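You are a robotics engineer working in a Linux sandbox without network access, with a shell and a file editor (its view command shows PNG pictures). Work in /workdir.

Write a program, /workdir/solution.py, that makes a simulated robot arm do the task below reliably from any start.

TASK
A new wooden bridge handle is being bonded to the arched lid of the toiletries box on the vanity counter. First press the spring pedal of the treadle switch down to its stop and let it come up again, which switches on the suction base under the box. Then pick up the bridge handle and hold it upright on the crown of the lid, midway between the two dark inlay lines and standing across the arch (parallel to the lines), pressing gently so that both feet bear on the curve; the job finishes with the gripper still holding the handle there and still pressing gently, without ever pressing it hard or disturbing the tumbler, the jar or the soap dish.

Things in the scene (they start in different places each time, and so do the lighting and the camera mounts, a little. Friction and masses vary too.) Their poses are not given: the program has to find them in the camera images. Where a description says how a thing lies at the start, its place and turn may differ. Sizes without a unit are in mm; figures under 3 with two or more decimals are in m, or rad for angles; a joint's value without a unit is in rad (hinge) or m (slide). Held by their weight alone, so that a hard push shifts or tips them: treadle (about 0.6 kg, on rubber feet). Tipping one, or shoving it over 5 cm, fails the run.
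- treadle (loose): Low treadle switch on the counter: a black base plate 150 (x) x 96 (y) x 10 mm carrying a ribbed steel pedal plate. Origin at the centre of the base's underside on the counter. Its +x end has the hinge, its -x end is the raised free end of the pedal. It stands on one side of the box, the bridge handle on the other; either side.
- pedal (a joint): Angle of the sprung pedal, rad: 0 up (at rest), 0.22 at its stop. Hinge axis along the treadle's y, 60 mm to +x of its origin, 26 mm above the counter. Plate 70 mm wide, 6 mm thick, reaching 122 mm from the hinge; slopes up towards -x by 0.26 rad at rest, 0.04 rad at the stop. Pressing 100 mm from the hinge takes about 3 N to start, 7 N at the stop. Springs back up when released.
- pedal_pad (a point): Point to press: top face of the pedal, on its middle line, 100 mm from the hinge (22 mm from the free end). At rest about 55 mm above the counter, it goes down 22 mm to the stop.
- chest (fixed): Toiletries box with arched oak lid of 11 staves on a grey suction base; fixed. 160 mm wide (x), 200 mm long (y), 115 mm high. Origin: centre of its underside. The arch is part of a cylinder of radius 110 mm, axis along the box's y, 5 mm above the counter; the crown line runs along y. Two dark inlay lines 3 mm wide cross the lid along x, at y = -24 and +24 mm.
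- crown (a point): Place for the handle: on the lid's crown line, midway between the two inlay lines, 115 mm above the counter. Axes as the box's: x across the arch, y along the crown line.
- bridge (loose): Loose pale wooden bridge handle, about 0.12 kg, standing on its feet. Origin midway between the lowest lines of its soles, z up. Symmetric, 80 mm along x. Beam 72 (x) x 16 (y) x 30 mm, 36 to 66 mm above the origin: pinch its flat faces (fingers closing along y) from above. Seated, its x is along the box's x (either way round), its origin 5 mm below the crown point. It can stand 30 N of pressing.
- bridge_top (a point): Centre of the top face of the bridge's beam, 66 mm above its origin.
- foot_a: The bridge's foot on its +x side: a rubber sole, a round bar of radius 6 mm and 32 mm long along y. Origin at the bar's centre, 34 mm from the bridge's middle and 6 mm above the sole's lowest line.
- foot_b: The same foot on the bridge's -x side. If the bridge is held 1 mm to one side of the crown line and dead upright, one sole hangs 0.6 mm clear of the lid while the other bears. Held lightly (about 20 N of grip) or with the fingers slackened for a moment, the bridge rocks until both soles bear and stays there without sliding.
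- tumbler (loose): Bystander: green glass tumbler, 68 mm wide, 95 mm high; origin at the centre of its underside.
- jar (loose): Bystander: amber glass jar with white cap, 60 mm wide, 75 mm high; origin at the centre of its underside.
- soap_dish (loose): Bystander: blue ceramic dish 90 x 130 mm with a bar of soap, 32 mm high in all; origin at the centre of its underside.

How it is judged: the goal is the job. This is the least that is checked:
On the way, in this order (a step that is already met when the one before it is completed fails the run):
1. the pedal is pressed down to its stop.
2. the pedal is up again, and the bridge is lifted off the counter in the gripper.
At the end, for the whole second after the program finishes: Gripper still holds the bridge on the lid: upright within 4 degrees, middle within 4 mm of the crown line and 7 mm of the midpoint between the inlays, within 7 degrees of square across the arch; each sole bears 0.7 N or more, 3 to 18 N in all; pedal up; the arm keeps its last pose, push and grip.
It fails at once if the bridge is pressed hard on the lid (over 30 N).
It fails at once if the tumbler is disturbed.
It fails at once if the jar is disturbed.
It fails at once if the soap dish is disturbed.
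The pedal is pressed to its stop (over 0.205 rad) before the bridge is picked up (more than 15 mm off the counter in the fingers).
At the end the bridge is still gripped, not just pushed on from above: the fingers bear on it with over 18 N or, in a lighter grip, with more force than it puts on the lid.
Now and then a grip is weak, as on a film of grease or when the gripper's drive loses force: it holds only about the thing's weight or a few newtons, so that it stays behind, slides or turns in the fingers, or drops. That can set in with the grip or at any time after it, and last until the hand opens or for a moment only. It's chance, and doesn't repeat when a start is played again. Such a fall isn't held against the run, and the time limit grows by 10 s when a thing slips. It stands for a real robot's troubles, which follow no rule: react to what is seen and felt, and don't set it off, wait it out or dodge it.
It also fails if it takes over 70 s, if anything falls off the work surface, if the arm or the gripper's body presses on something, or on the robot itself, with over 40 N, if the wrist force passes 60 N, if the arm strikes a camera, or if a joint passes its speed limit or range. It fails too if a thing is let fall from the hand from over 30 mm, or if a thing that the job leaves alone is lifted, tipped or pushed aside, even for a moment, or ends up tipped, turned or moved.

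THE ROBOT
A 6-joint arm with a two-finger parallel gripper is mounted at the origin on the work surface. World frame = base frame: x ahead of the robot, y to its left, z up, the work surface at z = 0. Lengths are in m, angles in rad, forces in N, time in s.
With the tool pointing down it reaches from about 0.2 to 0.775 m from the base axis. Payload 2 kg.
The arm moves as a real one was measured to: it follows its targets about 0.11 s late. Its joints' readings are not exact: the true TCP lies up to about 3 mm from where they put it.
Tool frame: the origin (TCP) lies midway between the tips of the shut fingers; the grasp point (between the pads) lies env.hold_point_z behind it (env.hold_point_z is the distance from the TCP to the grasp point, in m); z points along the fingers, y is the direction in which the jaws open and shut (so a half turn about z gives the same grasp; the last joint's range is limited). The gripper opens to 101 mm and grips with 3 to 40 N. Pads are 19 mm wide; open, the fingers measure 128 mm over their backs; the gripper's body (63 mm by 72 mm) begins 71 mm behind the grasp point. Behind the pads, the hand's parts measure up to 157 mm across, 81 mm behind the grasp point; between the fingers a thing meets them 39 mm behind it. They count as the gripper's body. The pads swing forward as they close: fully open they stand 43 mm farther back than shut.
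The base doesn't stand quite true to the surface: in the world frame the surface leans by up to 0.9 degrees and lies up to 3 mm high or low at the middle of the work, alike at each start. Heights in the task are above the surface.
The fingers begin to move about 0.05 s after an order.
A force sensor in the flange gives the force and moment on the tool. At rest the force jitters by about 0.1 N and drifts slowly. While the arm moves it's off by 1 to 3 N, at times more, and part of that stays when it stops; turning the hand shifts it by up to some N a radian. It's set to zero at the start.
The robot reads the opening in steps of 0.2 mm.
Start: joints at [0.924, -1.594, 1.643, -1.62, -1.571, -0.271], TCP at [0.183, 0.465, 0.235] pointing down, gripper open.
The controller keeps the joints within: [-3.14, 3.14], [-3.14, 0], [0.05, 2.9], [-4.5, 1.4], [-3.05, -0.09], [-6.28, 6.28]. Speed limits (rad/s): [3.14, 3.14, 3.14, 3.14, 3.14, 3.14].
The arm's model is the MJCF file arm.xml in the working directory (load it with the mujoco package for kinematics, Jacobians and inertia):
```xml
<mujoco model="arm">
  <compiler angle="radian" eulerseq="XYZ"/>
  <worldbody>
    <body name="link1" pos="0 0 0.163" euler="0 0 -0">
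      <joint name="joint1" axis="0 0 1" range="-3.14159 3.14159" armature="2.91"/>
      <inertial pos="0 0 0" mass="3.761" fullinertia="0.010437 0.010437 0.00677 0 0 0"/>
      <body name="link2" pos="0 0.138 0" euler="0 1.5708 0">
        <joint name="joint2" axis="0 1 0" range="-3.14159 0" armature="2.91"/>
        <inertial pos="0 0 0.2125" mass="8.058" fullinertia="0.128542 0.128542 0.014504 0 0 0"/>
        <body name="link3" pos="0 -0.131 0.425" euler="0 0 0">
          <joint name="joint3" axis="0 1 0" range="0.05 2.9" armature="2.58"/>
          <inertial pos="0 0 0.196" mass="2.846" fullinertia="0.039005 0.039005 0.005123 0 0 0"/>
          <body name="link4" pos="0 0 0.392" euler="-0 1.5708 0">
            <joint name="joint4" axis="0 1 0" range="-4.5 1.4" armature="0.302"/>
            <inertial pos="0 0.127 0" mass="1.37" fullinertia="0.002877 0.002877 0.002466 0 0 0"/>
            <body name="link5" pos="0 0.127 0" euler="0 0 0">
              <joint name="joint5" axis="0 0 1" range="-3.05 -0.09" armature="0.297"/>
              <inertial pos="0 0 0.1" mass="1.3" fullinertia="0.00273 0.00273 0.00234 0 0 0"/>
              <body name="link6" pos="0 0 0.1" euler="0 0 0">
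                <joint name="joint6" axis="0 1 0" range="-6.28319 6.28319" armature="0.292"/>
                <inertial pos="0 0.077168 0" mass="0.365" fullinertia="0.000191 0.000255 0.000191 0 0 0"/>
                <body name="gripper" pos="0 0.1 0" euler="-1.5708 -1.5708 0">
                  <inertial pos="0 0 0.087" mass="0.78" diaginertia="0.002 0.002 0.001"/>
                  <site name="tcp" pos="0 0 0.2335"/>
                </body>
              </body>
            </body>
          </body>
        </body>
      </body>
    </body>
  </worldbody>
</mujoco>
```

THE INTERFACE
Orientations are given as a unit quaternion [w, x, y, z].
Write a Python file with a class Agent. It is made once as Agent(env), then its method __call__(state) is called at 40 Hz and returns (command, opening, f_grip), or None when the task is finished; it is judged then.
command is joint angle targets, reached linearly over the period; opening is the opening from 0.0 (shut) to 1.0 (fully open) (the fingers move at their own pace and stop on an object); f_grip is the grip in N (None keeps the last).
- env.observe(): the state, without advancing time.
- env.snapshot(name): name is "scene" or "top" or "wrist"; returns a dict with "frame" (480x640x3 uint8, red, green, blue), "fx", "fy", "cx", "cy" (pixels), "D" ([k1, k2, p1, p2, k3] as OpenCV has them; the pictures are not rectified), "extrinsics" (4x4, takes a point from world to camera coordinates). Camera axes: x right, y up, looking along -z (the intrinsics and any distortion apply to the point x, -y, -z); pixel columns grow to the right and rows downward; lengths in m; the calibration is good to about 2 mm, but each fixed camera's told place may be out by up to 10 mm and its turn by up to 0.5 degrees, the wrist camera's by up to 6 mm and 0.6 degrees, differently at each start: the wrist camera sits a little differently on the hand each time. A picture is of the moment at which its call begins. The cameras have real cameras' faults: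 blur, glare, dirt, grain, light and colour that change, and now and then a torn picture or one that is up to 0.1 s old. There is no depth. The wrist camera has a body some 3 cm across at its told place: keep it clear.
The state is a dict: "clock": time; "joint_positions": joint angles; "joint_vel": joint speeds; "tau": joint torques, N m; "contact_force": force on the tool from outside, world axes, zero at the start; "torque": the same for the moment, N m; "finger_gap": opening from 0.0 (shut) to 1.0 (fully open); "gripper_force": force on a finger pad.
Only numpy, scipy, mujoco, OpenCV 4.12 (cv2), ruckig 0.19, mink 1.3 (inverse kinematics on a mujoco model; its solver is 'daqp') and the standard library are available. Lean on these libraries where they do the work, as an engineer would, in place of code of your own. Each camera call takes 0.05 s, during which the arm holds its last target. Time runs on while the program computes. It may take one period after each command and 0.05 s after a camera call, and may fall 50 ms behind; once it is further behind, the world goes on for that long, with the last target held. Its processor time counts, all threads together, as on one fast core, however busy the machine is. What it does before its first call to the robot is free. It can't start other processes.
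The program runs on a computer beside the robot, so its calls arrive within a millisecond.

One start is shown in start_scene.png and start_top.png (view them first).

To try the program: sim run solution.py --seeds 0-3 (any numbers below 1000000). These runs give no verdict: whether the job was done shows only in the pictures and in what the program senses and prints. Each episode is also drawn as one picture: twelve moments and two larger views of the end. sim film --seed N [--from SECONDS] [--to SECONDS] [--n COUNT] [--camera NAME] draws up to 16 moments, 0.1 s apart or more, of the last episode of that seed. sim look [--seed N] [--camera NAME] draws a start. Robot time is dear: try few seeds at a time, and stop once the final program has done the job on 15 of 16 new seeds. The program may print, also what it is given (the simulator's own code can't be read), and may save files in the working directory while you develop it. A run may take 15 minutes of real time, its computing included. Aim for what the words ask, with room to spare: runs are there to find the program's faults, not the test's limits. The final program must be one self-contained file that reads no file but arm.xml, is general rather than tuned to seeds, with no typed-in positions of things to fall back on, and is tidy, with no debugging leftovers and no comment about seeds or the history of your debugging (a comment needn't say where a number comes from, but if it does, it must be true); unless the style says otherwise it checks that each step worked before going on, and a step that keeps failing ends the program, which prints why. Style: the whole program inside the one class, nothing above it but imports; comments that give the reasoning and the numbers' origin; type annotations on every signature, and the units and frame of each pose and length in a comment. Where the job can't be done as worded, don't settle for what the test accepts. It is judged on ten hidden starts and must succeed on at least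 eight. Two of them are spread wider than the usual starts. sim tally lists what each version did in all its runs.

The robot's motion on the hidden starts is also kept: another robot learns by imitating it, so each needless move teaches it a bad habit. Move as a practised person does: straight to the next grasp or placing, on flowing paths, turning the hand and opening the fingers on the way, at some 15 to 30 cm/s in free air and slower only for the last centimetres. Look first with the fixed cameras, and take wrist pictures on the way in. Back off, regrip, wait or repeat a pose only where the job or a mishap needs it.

View /workdir/start_scene.png

View /workdir/start_top.png

```bash
cd /workdir; ls -la; sim --help; sim run --help; sim look --help; sim film --help; nproc; python -V
```

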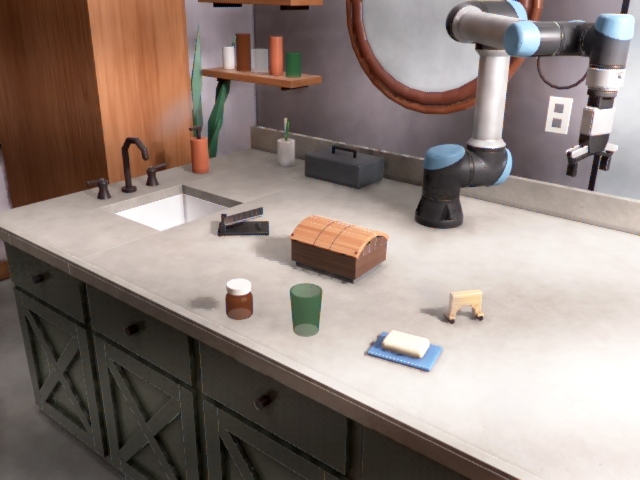

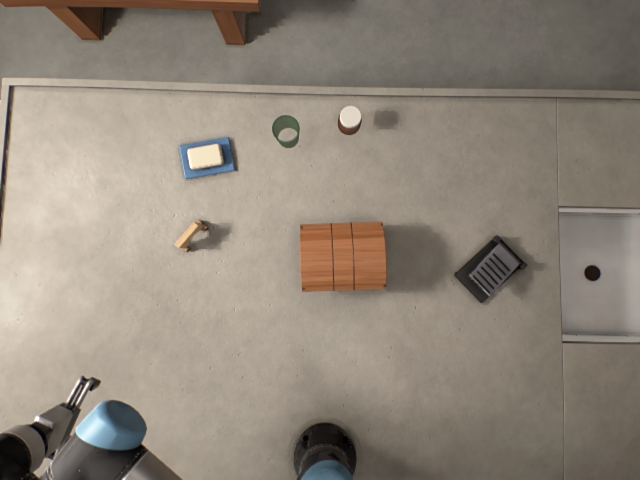

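```text
total 652
drwxr-xr-x  3 agent agent   4096 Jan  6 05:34 .
drwxr-xr-x 23 root  root    4096 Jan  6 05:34 ..
-rw-r--r--  1 agent agent   1909 Jan  1  1970 arm.xml
drwxr-xr-x  2 agent agent   4096 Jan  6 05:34 pics
-rw-r--r--  1 agent agent 348139 Jan  1  1970 start_scene.png
-rw-r--r--  1 agent agent 303102 Jan  1  1970 start_top.png
usage: sim [-h] {run,look,film,tally} ...

positional arguments:
  {run,look,film,tally}

options:
  -h, --help            show this help message and exit
usage: sim run [-h] [--seeds SEEDS] [--film] program

positional arguments:
  program

options:
  -h, --help     show this help message and exit
  --seeds SEEDS
  --film
usage: sim look [-h] [--seed SEED] [--camera CAMERA]

options:
  -h, --help       show this help message and exit
  --seed SEED
  --camera CAMERA
usage: sim film [-h] [--seed SEED] [--from START] [--to STOP] [--n N]
                [--camera CAMERA]

options:
  -h, --help       show this help message and exit
  --seed SEED
  --from START
  --to STOP
  --n N
  --camera CAMERA
4
Python 3.13.15
```

```bash
cd /workdir; mkdir -p data; cat > grab.py <<'E'
import numpy as np, pickle, time, os
class Agent:
    def __init__(s, env):
        s.env=env
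    def __call__(s, st):
        d={n:s.env.snapshot(n) for n in ("top","scene","wrist")}
        d['st']=st; d['hp']=s.env.hold_point_z
        k=int(d['top']['frame'].sum())
        pickle.dump(d,open(f'data/s{k}.pkl','wb'))
        np.set_printoptions(precision=4,suppress=True)
        print(k,st,d['hp'])
        for n in ("top","scene","wrist"):
            print(n,{a:b for a,b in d[n].items() if a not in('frame','extrinsics')}); print(np.linalg.inv(d[n]['extrinsics']))
        return None
E
time sim run grab.py --seeds 0-1; sim look --seed 2; ls pics data
```

```text
seed 0: ran (1.45 s)
  peaks (forces smoothed over 0.04 s; joint_speed as a share of its limit): {'wrist_N': 0.02, 'joint_speed': 0.0}
  printed:
    137254050 {'clock': 0.0, 'joint_positions': array([ 0.9237, -1.5939,  1.6434, -1.6203, -1.5708, -0.2713]), 'joint_vel': array([ 0.0015, -0.0007, -0.0024, -0.002 , -0.0016, -0.0004]), 'tau': array([ -0.017 , -21.1341, -22.5252,  -2.4148,  -0.0042,   0.0042]), 'contact_force': array([0., 0., 0.]), 'torque': array([-0.    , -0.0006,  0.0003]), 'gripper_force': 0.0, 'finger_gap': 0.9995039682539683} 0.015
    top {'fx': 479.2, 'fy': 479.2, 'cx': 321.4, 'cy': 210.7, 'D': array([ 0.16, -0.22,  0.  ,  0.  ,  0.  ])}
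    [[-0.0102  0.9949 -0.1002  0.4782]
     [-0.9999 -0.0093  0.0096  0.0079]
     [ 0.0086  0.1003  0.9949  1.2286]
     [ 0.      0.      0.      1.    ]]
    scene {'fx': 616.6666666666666, 'fy': 616.6666666666666, 'cx': 319.5, 'cy': 239.5, 'D': array([0., 0., 0., 0., 0.])}
    [[-0.6207 -0.3072  0.7213  1.647 ]
     [ 0.784  -0.2512  0.5677  0.8596]
     [ 0.0068  0.9179  0.3968  0.6769]
     [ 0.      0.      0.      1.    ]]
    wrist {'fx': 389.89, 'fy': 389.47, 'cx': 322.25, 'cy': 238.93, 'D': array([-0.055 ,  0.063 , -0.001 ,  0.0001, -0.0207])}
    [[ 0.9298  0.3335  0.1555  0.2352]
     [-0.368   0.8422  0.3941  0.5489]
     [ 0.0005 -0.4236  0.9058  0.4089]
     [ 0.      0.      0.      1.    ]]
seed 1: ran (1.45 s)
  peaks (forces smoothed over 0.04 s; joint_speed as a share of its limit): {'wrist_N': 0.02, 'joint_speed': 0.0}
  printed:
    130192047 {'clock': 0.0, 'joint_positions': array([ 0.9237, -1.5939,  1.6434, -1.6203, -1.5708, -0.2713]), 'joint_vel': array([-0.0006,  0.0007, -0.002 , -0.0009,  0.0041,  0.0022]), 'tau': array([ -0.0147, -21.1478, -22.5201,  -2.4132,   0.0074,   0.0098]), 'contact_force': array([0., 0., 0.]), 'torque': array([0.0065, 0.0044, 0.0025]), 'gripper_force': 0.0, 'finger_gap': 0.9995039682539683} 0.015
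    top {'fx': 479.2, 'fy': 479.2, 'cx': 321.4, 'cy': 210.7, 'D': array([ 0.16, -0.22,  0.  ,  0.  ,  0.  ])}
    [[-0.0199  0.9937 -0.11    0.4557]
     [-0.9998 -0.0197  0.0035  0.0201]
     [ 0.0013  0.1101  0.9939  1.2464]
     [ 0.      0.      0.      1.    ]]
    scene {'fx': 616.6666666666666, 'fy': 616.6666666666666, 'cx': 319.5, 'cy': 239.5, 'D': array([0., 0., 0., 0., 0.])}
    [[-0.6088 -0.3036  0.7329  1.6514]
     [ 0.7933 -0.2373  0.5607  0.8391]
     [ 0.0037  0.9228  0.3853  0.6349]
     [ 0.      0.      0.      1.    ]]
    wrist {'fx': 389.89, 'fy': 389.47, 'cx': 322.25, 'cy': 238.93, 'D': array([-0.055 ,  0.063 , -0.001 ,  0.0001, -0.0207])}
    [[ 0.9298  0.3335  0.1555  0.2352]
     [-0.368   0.8422  0.3941  0.5489]
     [ 0.0005 -0.4236  0.9058  0.4089]
     [ 0.      0.      0.      1.    ]]
2 run
picture: /workdir/pics/look_1.png
data:
s130192047.pkl
s137254050.pkl

pics:
look_1.png

real	0m4.811s
user	0m0.029s
sys	0m0.008s
```

```bash
cd /workdir; sim run grab.py --seeds 2-15 > g.log; python - <<'E'
import re,os,pickle,cv2,numpy as np
t=open('g.log').read()
ks=['137254050','130192047']+re.findall(r"^\s+(\d+) \{'clock",t,re.M)
for i,k in enumerate(ks): os.rename(f'data/s{k}.pkl',f'data/start{i}.pkl')
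D=[pickle.load(open(f'data/start{i}.pkl','rb')) for i in range(16)]
for n in('top','scene'):
    ims=[d[n]['frame'][70:400,80:600] if n=='top' else d[n]['frame'][140:420,120:600] for d in D]
    cv2.imwrite(f'pics/all_{n}.png',np.vstack([np.hstack(ims[i*4:i*4+4]) for i in range(4)])[...,::-1])
cv2.imwrite('pics/w.png',D[0]['wrist']['frame'][...,::-1])
for d in D: print(np.linalg.inv(d['top']['extrinsics'])[:3,3],np.linalg.inv(d['scene']['extrinsics'])[:3,3])
E
```

View /workdir/pics/all_top.png

View /workdir/pics/all_scene.png

View /workdir/pics/w.png

```text
[0.47817515 0.00793136 1.22857412] [1.64695159 0.85962333 0.67694555]
[0.45573911 0.02013755 1.24639486] [1.65143514 0.83908596 0.63487713]
[0.47068437 0.03524728 1.25605449] [1.66496067 0.86887678 0.65866712]
[0.48324877 0.01869886 1.25622364] [1.66548758 0.85435061 0.66033177]
[0.45761708 0.00646559 1.24812845] [1.66263435 0.87824175 0.66323378]
[0.46776019 0.03060896 1.23679928] [1.65517695 0.84983779 0.66121463]
[0.49316318 0.00564669 1.24221823] [1.64954789 0.85713789 0.66893274]
[0.4515155  0.00849319 1.23153114] [1.64009043 0.8454571  0.63549735]
[0.48967975 0.02538193 1.24555493] [1.68251938 0.86094196 0.63486421]
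[0.4707207  0.02041507 1.2530425 ] [1.65202172 0.86862129 0.64769768]
[0.49493668 0.00680586 1.25754896] [1.65003888 0.86803874 0.65993088]
[0.46260799 0.01069301 1.25864637] [1.64094169 0.87698806 0.65881538]
[0.47529015 0.0258993  1.23984713] [1.65271911 0.86863451 0.66866647]
[0.49205468 0.01744731 1.25630341] [1.66919024 0.86372406 0.66411763]
[0.48838342 0.02193137 1.24589772] [1.664554   0.85243636 0.65380389]
[0.46743776 0.02233413 1.25466827] [1.64755061 0.83536629 0.64432021]
```

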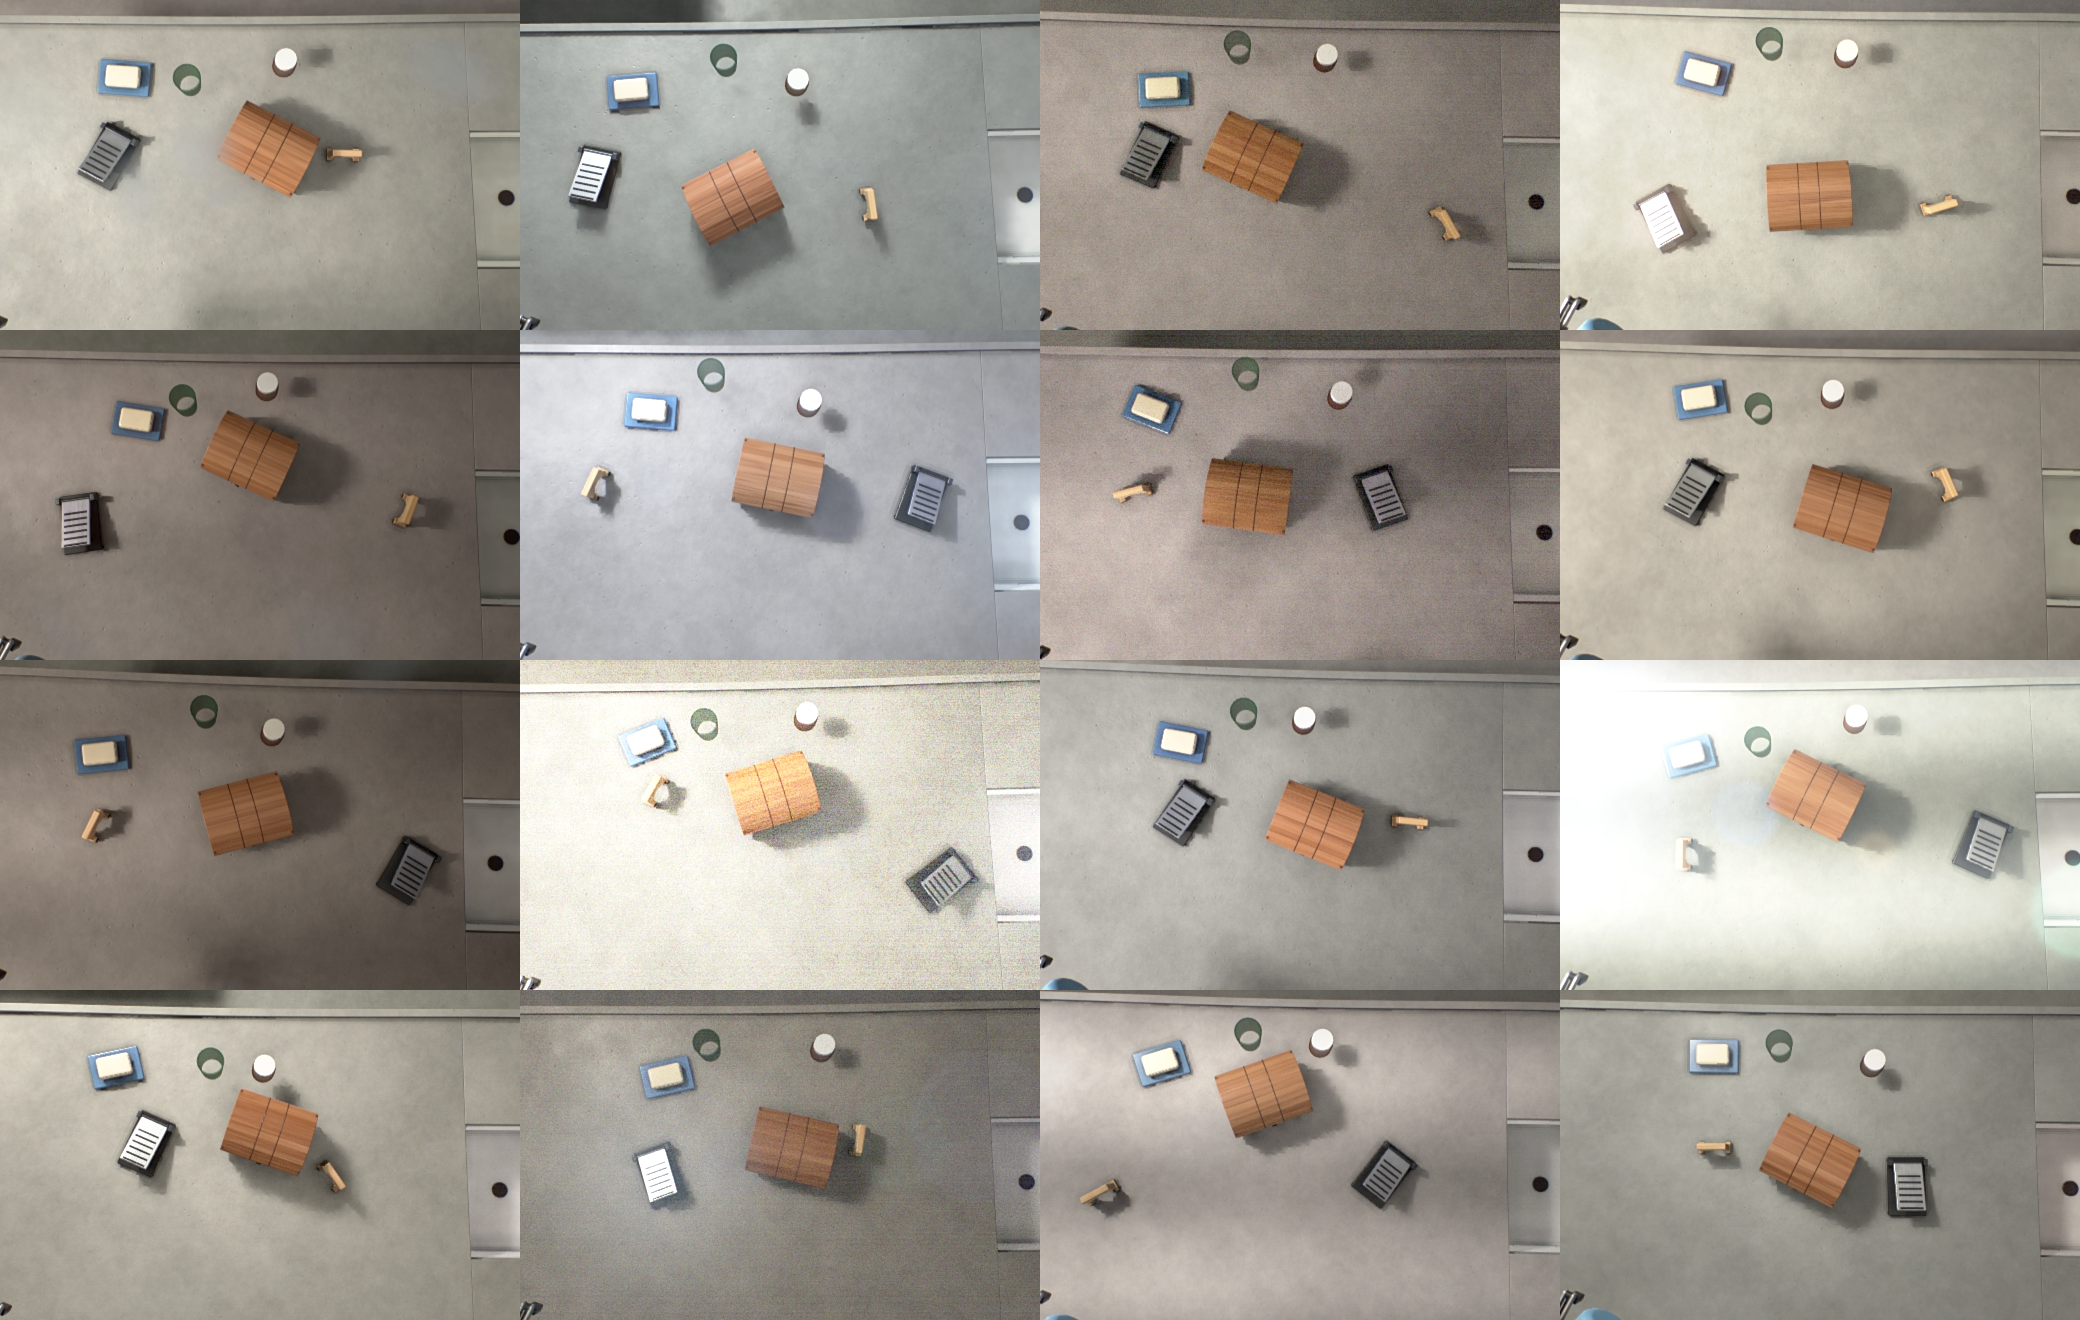

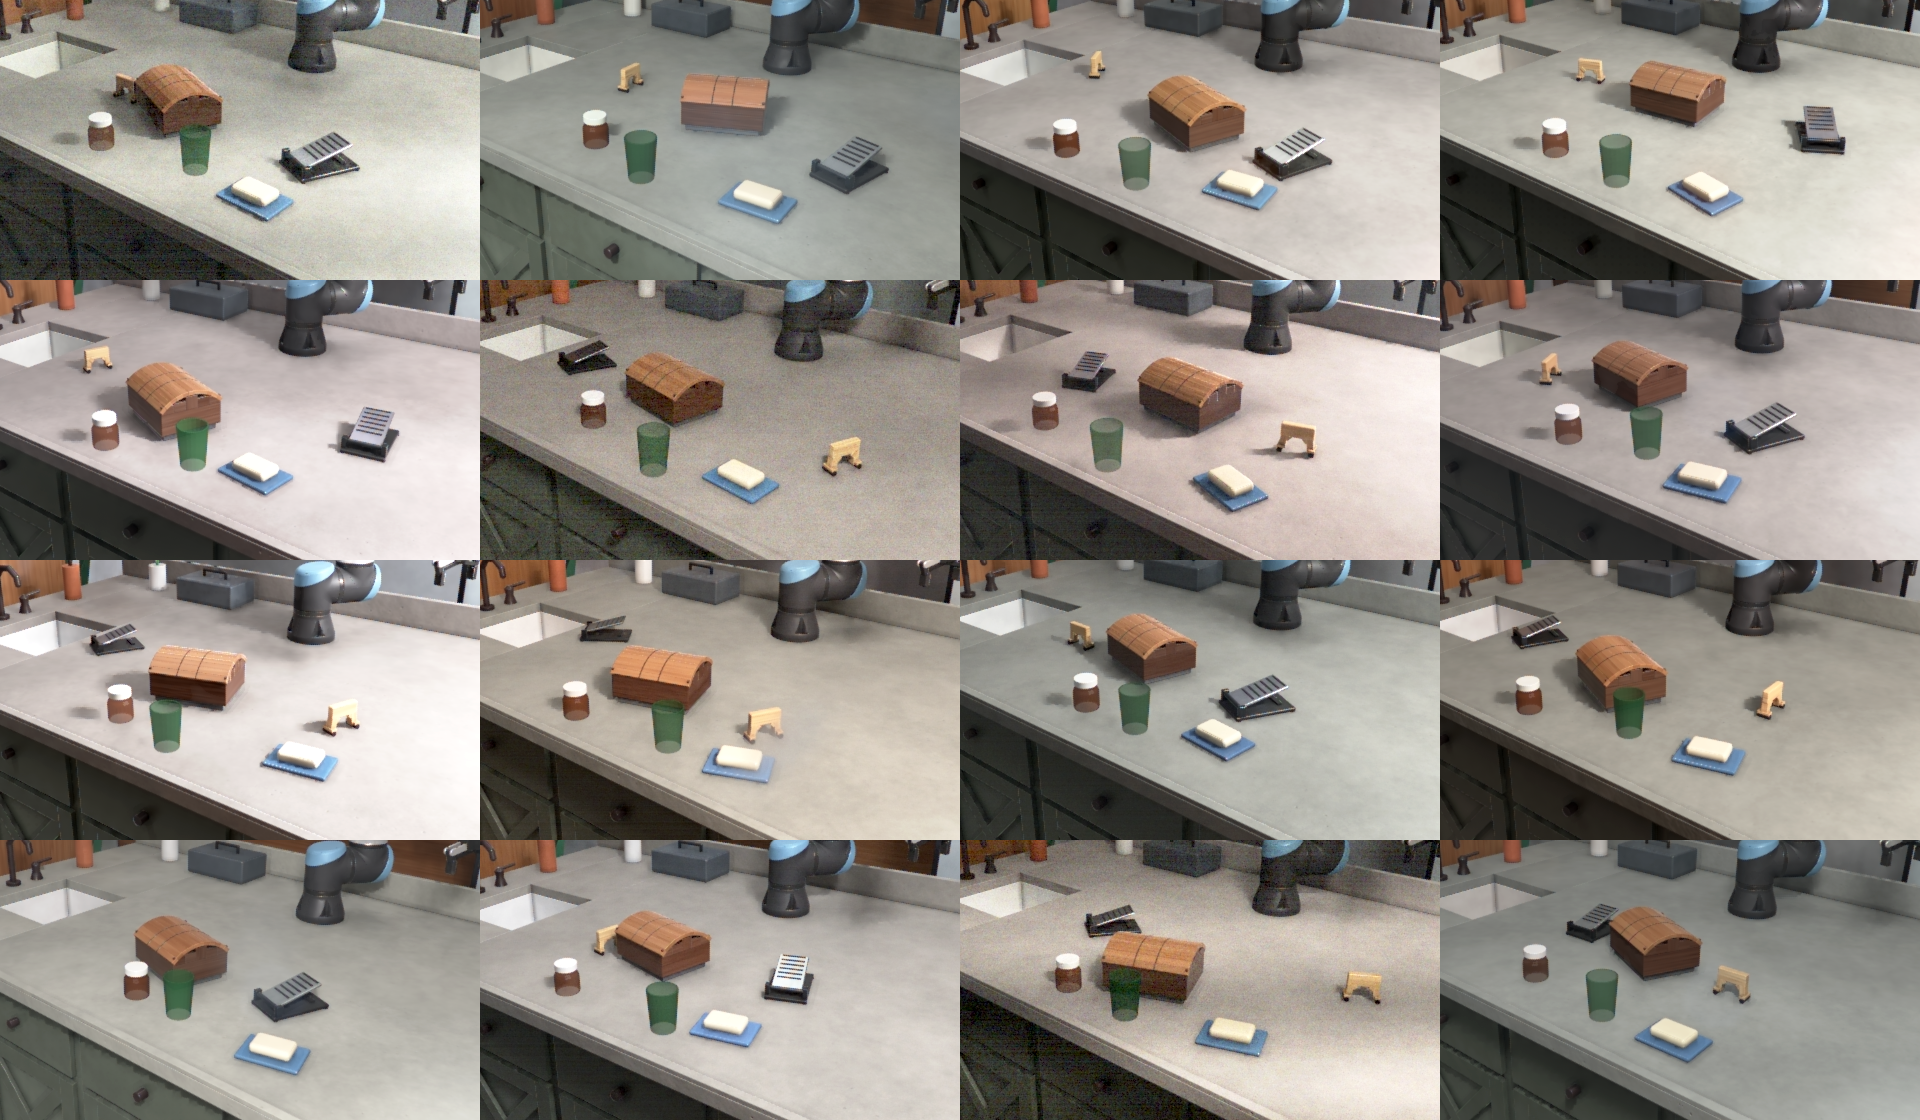

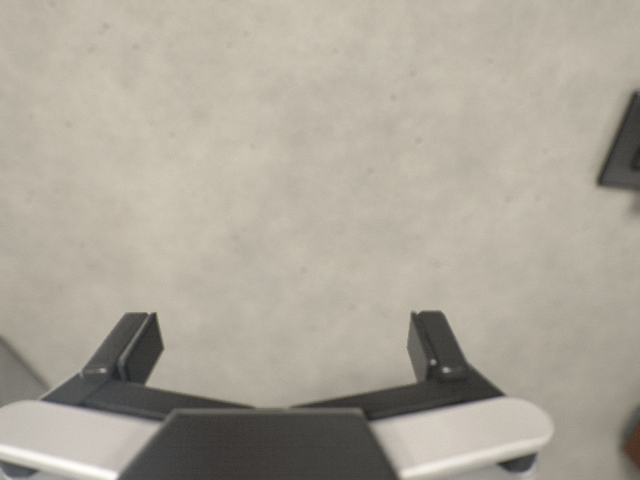

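```bash
cd /workdir; cat > util.py <<'E'
import numpy as np, pickle, cv2, mujoco
from scipy.spatial.transform import Rotation as Rot
np.set_printoptions(precision=4,suppress=True,linewidth=160)
def load(n): return pickle.load(open(f'data/{n}.pkl','rb'))
def K(s): return np.array([[s['fx'],0,s['cx']],[0,s['fy'],s['cy']],[0,0,1]])
def back(s,uv,z):
    n=cv2.undistortPoints(np.array(uv,float).reshape(-1,1,2),K(s),s['D']).reshape(-1,2)
    T=np.linalg.inv(s['extrinsics']); d=np.c_[n[:,0],-n[:,1],-np.ones(len(n))]@T[:3,:3].T
    return T[:3,3]+d*((z-T[2,3])/d[:,2])[:,None]
m=mujoco.MjModel.from_xml_path('arm.xml'); dd=mujoco.MjData(m)
def fk(q):
    dd.qpos[:]=q; mujoco.mj_kinematics(m,dd); T=np.eye(4); T[:3,:3]=dd.site_xmat[0].reshape(3,3); T[:3,3]=dd.site_xpos[0]; return T
E
python - <<'E'
from util import *
d=load('start1'); T=fk(d['st']['joint_positions']); print(T); print(np.linalg.inv(T)@np.linalg.inv(d['wrist']['extrinsics']))
s=d['top']
print(back(s,[[594-520+80,176+70]],.04),back(s,[[733-520+80,197+70]],.1),back(s,[[869-440,187+70],[874-440,220+70]],.066))
ims=[cv2.resize(np.hstack([load(f'start{i}')['wrist']['frame'][280:400,70:200],load(f'start{i}')['wrist']['frame'][280:400,380:510]]),None,fx=1.8,fy=1.8) for i in range(16)]
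cv2.imwrite('pics/w.png',np.vstack([np.hstack(ims[i*4:i*4+4]) for i in range(4)])[...,::-1])
E
```

View /workdir/pics/w.png

```text
[[ 0.367   0.9302  0.      0.1835]
 [ 0.9302 -0.367  -0.      0.4651]
 [-0.      0.     -1.      0.235 ]
 [ 0.      0.      0.      1.    ]]
[[-0.001   0.9058  0.4236  0.097 ]
 [ 1.      0.0011 -0.      0.0173]
 [-0.0005  0.4236 -0.9058 -0.1739]
 [ 0.      0.      0.      1.    ]]
[[0.5097 0.4312 0.04  ]] [[0.4498 0.086  0.1   ]] [[ 0.4679 -0.2434  0.066 ]
 [ 0.389  -0.2512  0.066 ]]
```

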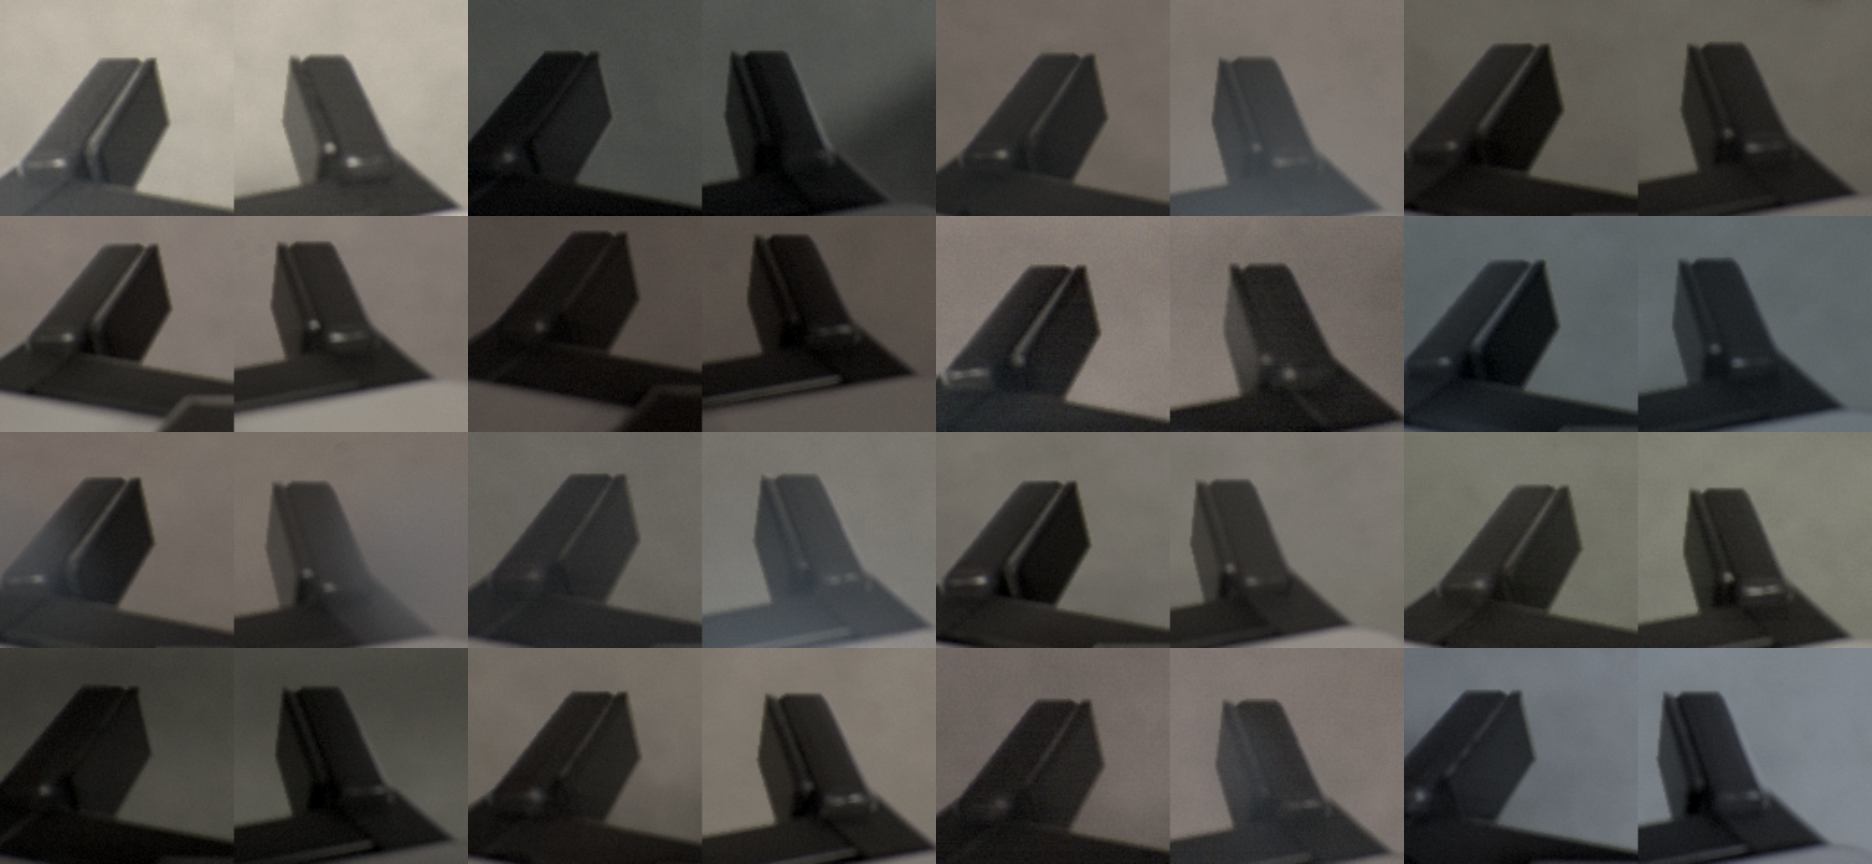

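```bash
cd /workdir; python - <<'E'
from util import *
s=load('start4')['top']
print(back(s,[[160,264]],.04),back(s,[[330,195]],.1),back(s,[[485,251]],.05))
E
cat > survey.py <<'E'
import numpy as np, pickle, mujoco, cv2
from scipy.spatial.transform import Rotation as Rot
class Agent:
    def __init__(s, env):
        s.env=env; s.m=mujoco.MjModel.from_xml_path('arm.xml'); s.d=mujoco.MjData(s.m); s.g=s.run(); s.op=1.
    def fk(s,q):
        s.d.qpos[:]=q; mujoco.mj_kinematics(s.m,s.d); mujoco.mj_comPos(s.m,s.d); return s.d.site_xpos[0].copy(),s.d.site_xmat[0].reshape(3,3).copy()
    def ik(s,x):
        c,n=np.cos(x[3]),np.sin(x[3]); R=np.array([[c,n,0],[n,-c,0],[0,0,-1]])
        for _ in range(4):
            p,r=s.fk(s.q); J=np.zeros((6,6)); mujoco.mj_jacSite(s.m,s.d,J[:3],J[3:],0)
            s.q=s.q+np.linalg.solve(J,np.r_[x[:3]-p,Rot.from_matrix(R@r.T).as_rotvec()])
        return s.q
    def back(s,c,uv,z):
        K=np.array([[c['fx'],0,c['cx']],[0,c['fy'],c['cy']],[0,0,1]])
        n=cv2.undistortPoints(np.array(uv,float).reshape(-1,1,2),K,c['D']).ravel()
        T=np.linalg.inv(c['extrinsics']); d=T[:3,:3]@[n[0],-n[1],-1]
        return (T[:3,3]+d*(z-T[2,3])/d[2])[:2]
    def run(s):
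        s.q=s.st['joint_positions']; p,R=s.fk(s.q); x=np.r_[p,np.arctan2(R[1,0],R[0,0])]
        top=s.env.snapshot('top'); out=[]; log=[]
        t,c,b=s.back(top,[160,264],.04),s.back(top,[330,195],.1),s.back(top,[485,251],.05)
        for g,op in [((*t,.15,1.57),1),((t[0]-.04,t[1],.12,0),0),((*c,.19,1.1),1),((*c,.17,-.45),1),((*b,.09,-.45),.45),((*b,.09,-1.2),1),((b[0],b[1]+.02,.06,-2.02),1)]:
            g=np.array(g); n=int(40*(.9+2.5*np.linalg.norm(g[:3]-x[:3])+.3*abs(g[3]-x[3])))
            for i in range(n+14):
                u=min(1,(i+1)/n); u=u**3*(10-15*u+6*u*u); y=x+(g-x)*u; y[2]+=.3*np.linalg.norm(g[:2]-x[:2])*np.sin(np.pi*u)*.6
                log.append((s.st,y))
                yield s.ik(y),op,20
            x=g; out.append((s.env.snapshot('wrist'),s.st))
        pickle.dump((out,log),open('data/survey.pkl','wb'))
    def __call__(s, st):
        s.st=st; return next(s.g,None)
E
sim run survey.py --seeds 4; python - <<'E'
from util import *
o,l=load('survey')
ims=[np.clip(a['frame']*1.5,0,255).astype('u1') for a,_ in o]; ims.append(ims[0]*0)
cv2.imwrite('pics/w.png',np.vstack([np.hstack(ims[i*2:i*2+2]) for i in range(4)])[...,::-1])
E
```

View /workdir/pics/w.png

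```text
[[0.4586 0.4156 0.04  ]] [[ 0.6262 -0.0033  0.1   ]] [[ 0.4976 -0.3836  0.05  ]]
seed 4: ran (15.4 s)
  peaks (forces smoothed over 0.04 s; joint_speed as a share of its limit): {'wrist_N': 0.88, 'joint_speed': 0.65}
seed 4 drawn, picture: /workdir/pics/film_17_4.png
1 run
```

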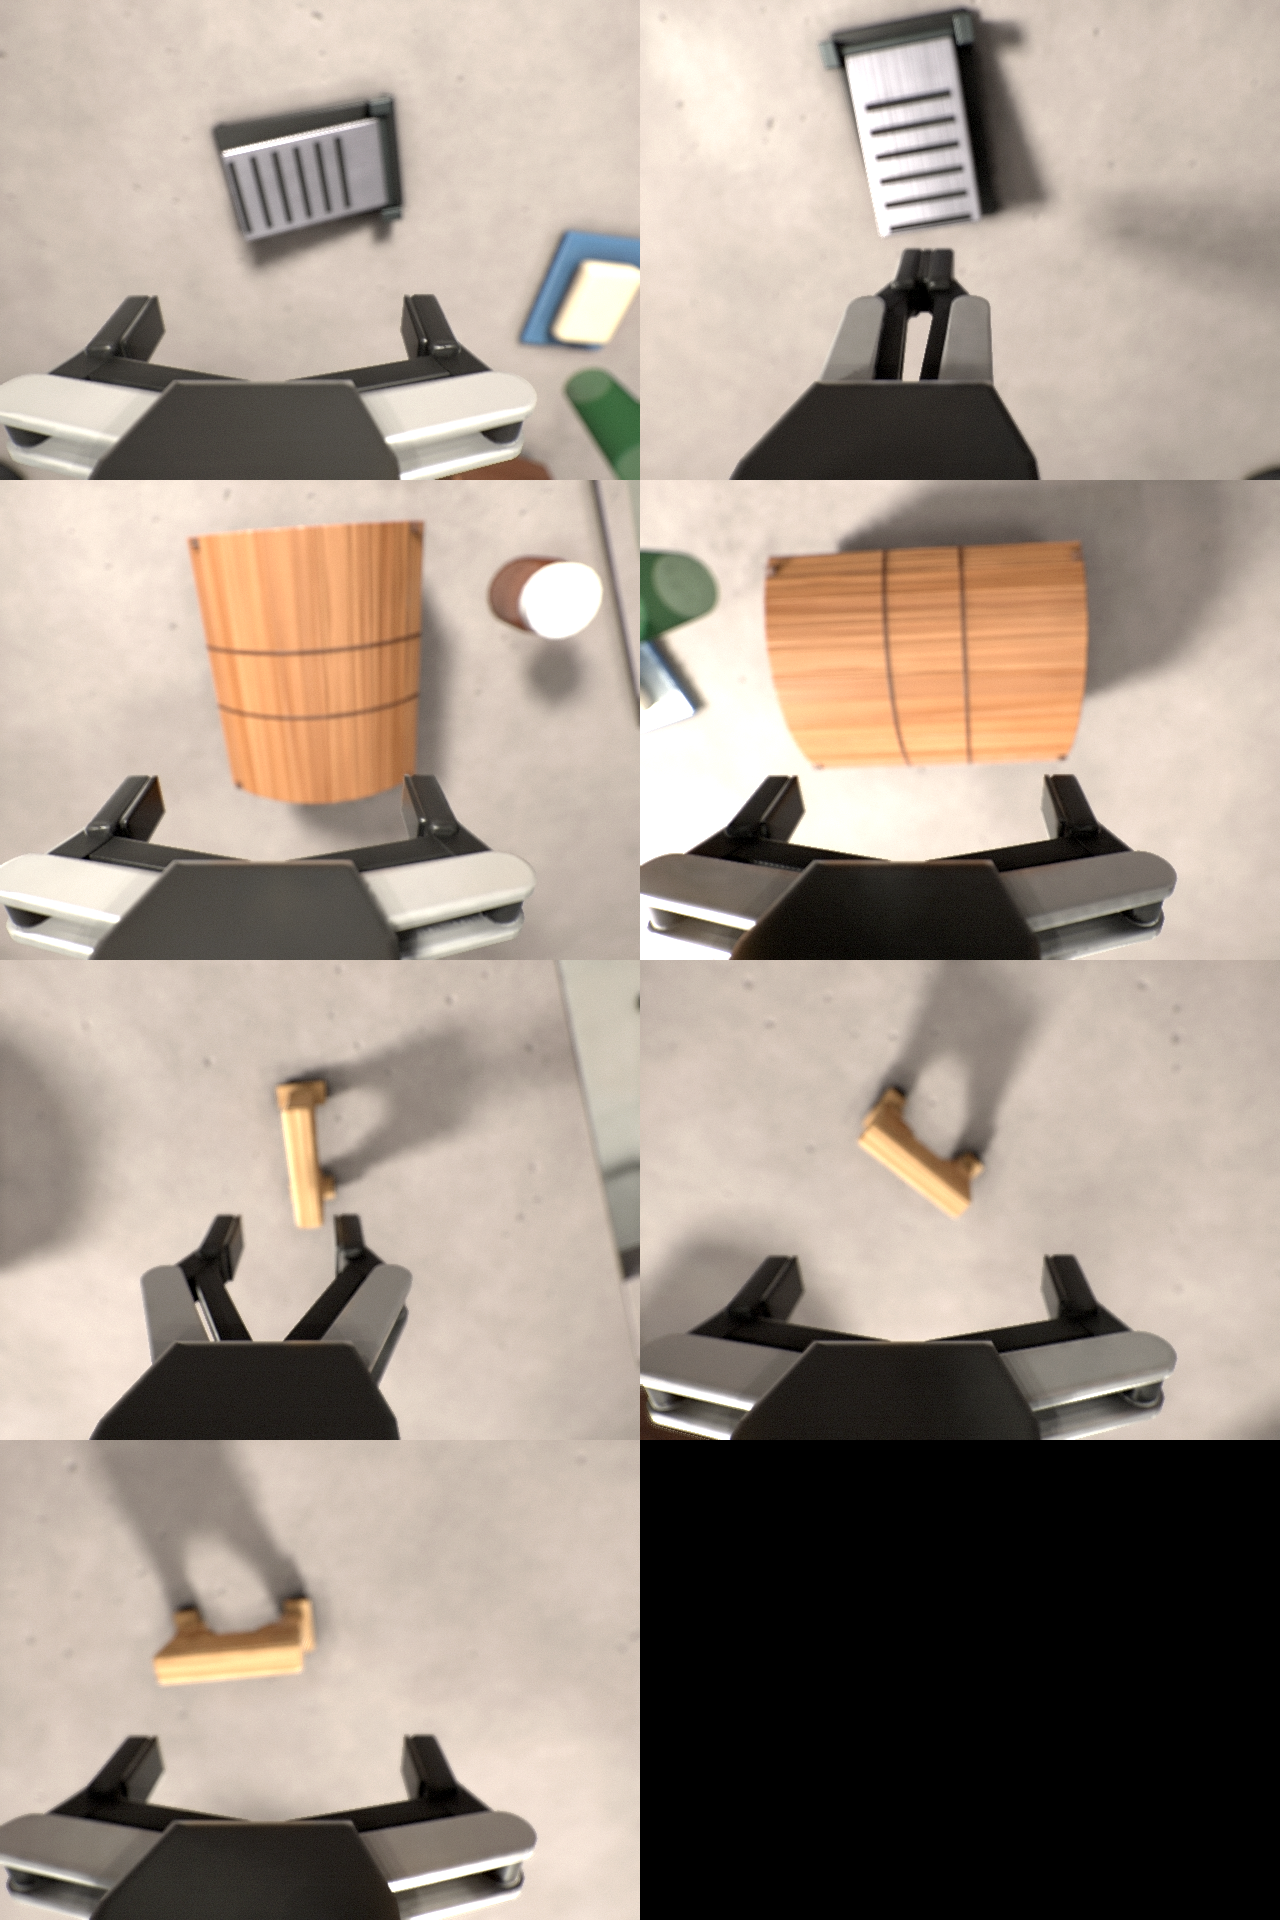

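```bash
cd /workdir; python - <<'E'
from util import *
o,l=load('survey')
def cr(f,x,y,r,g=1): return cv2.resize(np.clip(f[y-r:y+r,x-r:x+r]*float(g),0,255).astype('u1'),(500,500),interpolation=cv2.INTER_CUBIC)
a=[cr(o[4][0]['frame'],305,190,90,1.4),cr(o[5][0]['frame'],280,195,90,1.4),cr(o[6][0]['frame'],235,200,90,1.4)]
b=[cr(load('start6')['scene']['frame'],1297-960+120,438-280+140,30),cr(load('start8')['scene']['frame'],342+120,717-560+140,30),cr(load('start4')['scene']['frame'],175+120,400-280+140,55)]
cv2.imwrite('pics/w.png',np.vstack([np.hstack(a),np.hstack(b)])[...,::-1])
for st,y in l[::12]:
    print(round(st['clock'],2),y,(fk(st['joint_positions'])[:3,3]-y[:3])*1e3,st['contact_force'].round(2),st['torque'].round(3),round(st['finger_gap'],3),round(st['gripper_force'],1))
E
```

View /workdir/pics/w.png

```text
0.0 [0.1835 0.4651 0.235  1.195 ] [-0.0082  0.0015 -0.0022] [0. 0. 0.] [ 0.001 -0.002  0.008] 1.0 0.0
0.35 [0.1971 0.4627 0.2386 1.2135] [-9.6021  1.7111 -2.5028] [-0.72  0.12 -0.24] [ 0.017  0.065 -0.005] 1.0 0.0
0.65 [0.2535 0.4525 0.2494 1.2905] [-28.8589   5.3371  -4.4373] [-0.24 -0.2   0.25] [0.024 0.075 0.007] 1.0 0.0
0.95 [0.3397 0.437  0.2359 1.4079] [-38.1881   7.3243  11.0641] [ 1.08 -0.45 -1.44] [-0.001 -0.     0.006] 1.0 0.0
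1.25 [0.4174 0.423  0.1856 1.5138] [-30.2825   5.806   22.8163] [ 1.91 -0.48 -0.07] [-0.036 -0.105  0.005] 1.0 0.0
1.55 [0.4551 0.4163 0.1532 1.5651] [-11.4292   1.9864   9.7844] [ 1.6  -1.64 -1.09] [-0.04  -0.127  0.008] 1.0 0.0
1.85 [0.4586 0.4156 0.15   1.57  ] [-0.3119 -0.0291  0.1119] [ 1.46 -0.79 -0.06] [-0.036 -0.068  0.011] 1.0 0.0
2.2 [0.4586 0.4156 0.15   1.5694] [ 0.0151 -0.0051 -0.0017] [ 1.18 -0.73  0.09] [-0.027 -0.043  0.002] 1.0 0.0
2.5 [0.455  0.4156 0.1493 1.4278] [ 2.4162 -0.0012  0.4544] [ 1.74 -1.37 -0.23] [-0.023 -0.074  0.017] 0.747 0.0
2.8 [0.443  0.4156 0.1451 0.958 ] [ 5.8874 -0.0011  2.5323] [-0.5  -0.25 -0.  ] [ 0.012 -0.05   0.012] 0.289 0.0
3.1 [0.4284 0.4156 0.1323 0.3838] [6.0993 0.0302 6.2209] [-1.34  2.72  0.06] [ 0.08   0.015 -0.011] 0.0 0.0
3.4 [0.4198 0.4156 0.1215 0.0438] [ 2.7676 -0.0021  3.5983] [1.22 5.03 0.45] [ 0.134  0.002 -0.042] -0.0 0.0
3.7 [0.4186 0.4156 0.12   0.    ] [ 0.0693 -0.0083  0.1201] [0.43 5.55 0.12] [ 0.163 -0.006 -0.055] -0.0 0.0
4.0 [0.4186 0.4156 0.12   0.    ] [-0.0033  0.0097 -0.0061] [0.45 5.57 0.15] [ 0.167 -0.021 -0.049] -0.0 0.0
4.35 [0.4228 0.4072 0.1267 0.0221] [-3.0411  5.9614 -4.8413] [-0.07  5.48 -0.77] [ 0.204  0.013 -0.044] 0.301 0.0
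4.65 [0.4425 0.3675 0.1577 0.1263] [-10.4396  20.9687 -16.3193] [ 1.36  5.47 -0.52] [ 0.229  0.04  -0.048] 0.68 0.0
4.95 [0.4794 0.2931 0.2074 0.3218] [-17.1393  35.2993 -21.7524] [-1.91  5.73 -0.28] [ 0.191  0.036 -0.05 ] 0.986 0.0
5.25 [0.5265 0.198  0.2404 0.5715] [-20.2368  42.1714 -10.1371] [ 1.39  3.5  -0.94] [ 0.122  0.022 -0.031] 1.0 0.0
5.55 [0.5726 0.1049 0.2329 0.8159] [-18.6494  38.8413   6.9803] [-0.28  2.71 -0.47] [ 0.042 -0.001 -0.014] 1.0 0.0
5.85 [0.607  0.0356 0.2077 0.9979] [-12.8878  26.5427  10.7676] [-1.74  0.4  -0.61] [-0.026 -0.032  0.002] 1.0 0.0
6.15 [0.6236 0.002  0.1924 1.0862] [-5.3278 10.6975  4.8113] [ 0.48  0.47 -1.37] [-0.048 -0.044  0.001] 1.0 0.0
6.45 [ 0.6262 -0.0033  0.19    1.1   ] [-0.3655  0.615   0.2138] [ 0.05  0.45 -0.29] [ 0.003 -0.025 -0.002] 1.0 0.0
6.75 [ 0.6262 -0.0033  0.19    1.1   ] [ 0.0013 -0.0046 -0.0016] [0.02 0.72 0.11] [ 0.008 -0.009 -0.003] 1.0 0.0
7.1 [ 0.6262 -0.0033  0.1889  1.0144] [0.0091 0.0052 0.8634] [-0.29  0.49  0.18] [ 0.021 -0.01   0.001] 1.0 0.0
7.4 [ 0.6262 -0.0033  0.1833  0.579 ] [ 0.0183 -0.0012  2.8918] [-0.6   1.66  0.36] [ 0.053  0.002 -0.007] 1.0 0.0
7.7 [ 0.6262 -0.0033  0.1755 -0.0234] [ 0.0104 -0.0073  3.2853] [1.29 4.88 0.79] [ 0.129 -0.006 -0.037] 1.0 0.0
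8.0 [ 0.6262 -0.0033  0.1706 -0.4002] [-0.0129  0.0095  1.5727] [0.78 7.95 0.15] [ 0.205 -0.05  -0.071] 1.0 0.0
8.3 [ 0.6262 -0.0033  0.17   -0.45  ] [-0.0126  0.002   0.0544] [1.89 7.28 0.59] [ 0.208 -0.059 -0.08 ] 1.0 0.0
8.6 [ 0.6262 -0.0033  0.17   -0.45  ] [0.0109 0.0133 0.0031] [1.82 6.83 0.16] [ 0.208 -0.066 -0.072] 1.0 0.0
8.95 [ 0.6213 -0.0178  0.1756 -0.45  ] [ 3.4098 10.2946 -4.0061] [ 2.75  7.79 -0.04] [ 0.281 -0.084 -0.069] 0.78 0.0
9.25 [ 0.6001 -0.0807  0.1968 -0.45  ] [ 11.0627  32.5204 -10.2526] [ 3.02  6.59 -1.09] [ 0.302 -0.093 -0.07 ] 0.451 0.0
9.55 [ 0.5651 -0.1841  0.204  -0.45  ] [16.4013 46.8403  1.7386] [3.29 7.56 2.59] [ 0.241 -0.093 -0.075] 0.451 0.0
9.85 [ 0.5289 -0.291   0.1595 -0.45  ] [15.5726 43.7944 23.699 ] [1.11 4.55 1.47] [ 0.165 -0.043 -0.077] 0.451 0.0
10.15 [ 0.5048 -0.3624  0.1071 -0.45  ] [ 8.8124 25.3424 19.6397] [ 0.58  6.14 -0.24] [ 0.089 -0.03  -0.07 ] 0.451 0.0
10.45 [ 0.4977 -0.3834  0.0902 -0.45  ] [1.4167 4.6403 3.6016] [ 1.56  6.68 -0.56] [ 0.112 -0.037 -0.08 ] 0.451 0.0
10.75 [ 0.4976 -0.3836  0.09   -0.45  ] [-0.0115  0.0189 -0.0027] [ 1.76  7.11 -0.18] [ 0.203 -0.071 -0.071] 0.451 0.0
11.1 [ 0.4976 -0.3836  0.09   -0.4721] [-0.0068  0.002  -0.0023] [1.56 7.29 0.22] [ 0.208 -0.057 -0.081] 0.563 0.0
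11.4 [ 0.4976 -0.3836  0.09   -0.7174] [ 0.0002  0.0049 -0.0011] [ 2.19  7.94 -0.24] [ 0.197 -0.087 -0.074] 0.918 0.0
11.7 [ 0.4976 -0.3836  0.09   -1.0664] [0.0093 0.0003 0.0057] [ 4.04  7.72 -0.75] [ 0.217 -0.128 -0.088] 1.0 0.0
12.0 [ 0.4976 -0.3836  0.09   -1.1994] [ 0.002  -0.0024  0.0045] [5.41 6.76 0.36] [ 0.218 -0.164 -0.104] 1.0 0.0
12.3 [ 0.4976 -0.3836  0.09   -1.2   ] [ 0.001  -0.0011  0.0001] [ 5.29  7.46 -0.01] [ 0.221 -0.177 -0.107] 1.0 0.0
12.65 [ 0.4976 -0.3829  0.0894 -1.2275] [ 0.0313 -0.5596  0.56  ] [5.74 7.84 0.37] [ 0.222 -0.18  -0.105] 1.0 0.0
12.95 [ 0.4976 -0.377   0.0832 -1.4719] [-0.0234 -3.1792  3.4576] [5.42 6.36 0.38] [ 0.202 -0.18  -0.099] 1.0 0.0
13.25 [ 0.4976 -0.3682  0.0693 -1.831 ] [ 0.0257 -3.6689  6.4287] [6.96 6.85 0.01] [ 0.182 -0.235 -0.106] 1.0 0.0
13.55 [ 0.4976 -0.3638  0.0604 -2.0126] [-0.0276 -1.1824  2.4671] [8.07 4.99 0.09] [ 0.16  -0.248 -0.104] 1.0 0.0
13.85 [ 0.4976 -0.3636  0.06   -2.02  ] [-0.0023 -0.0009  0.0206] [8.15 5.   0.02] [ 0.15  -0.26  -0.104] 1.0 0.0
```

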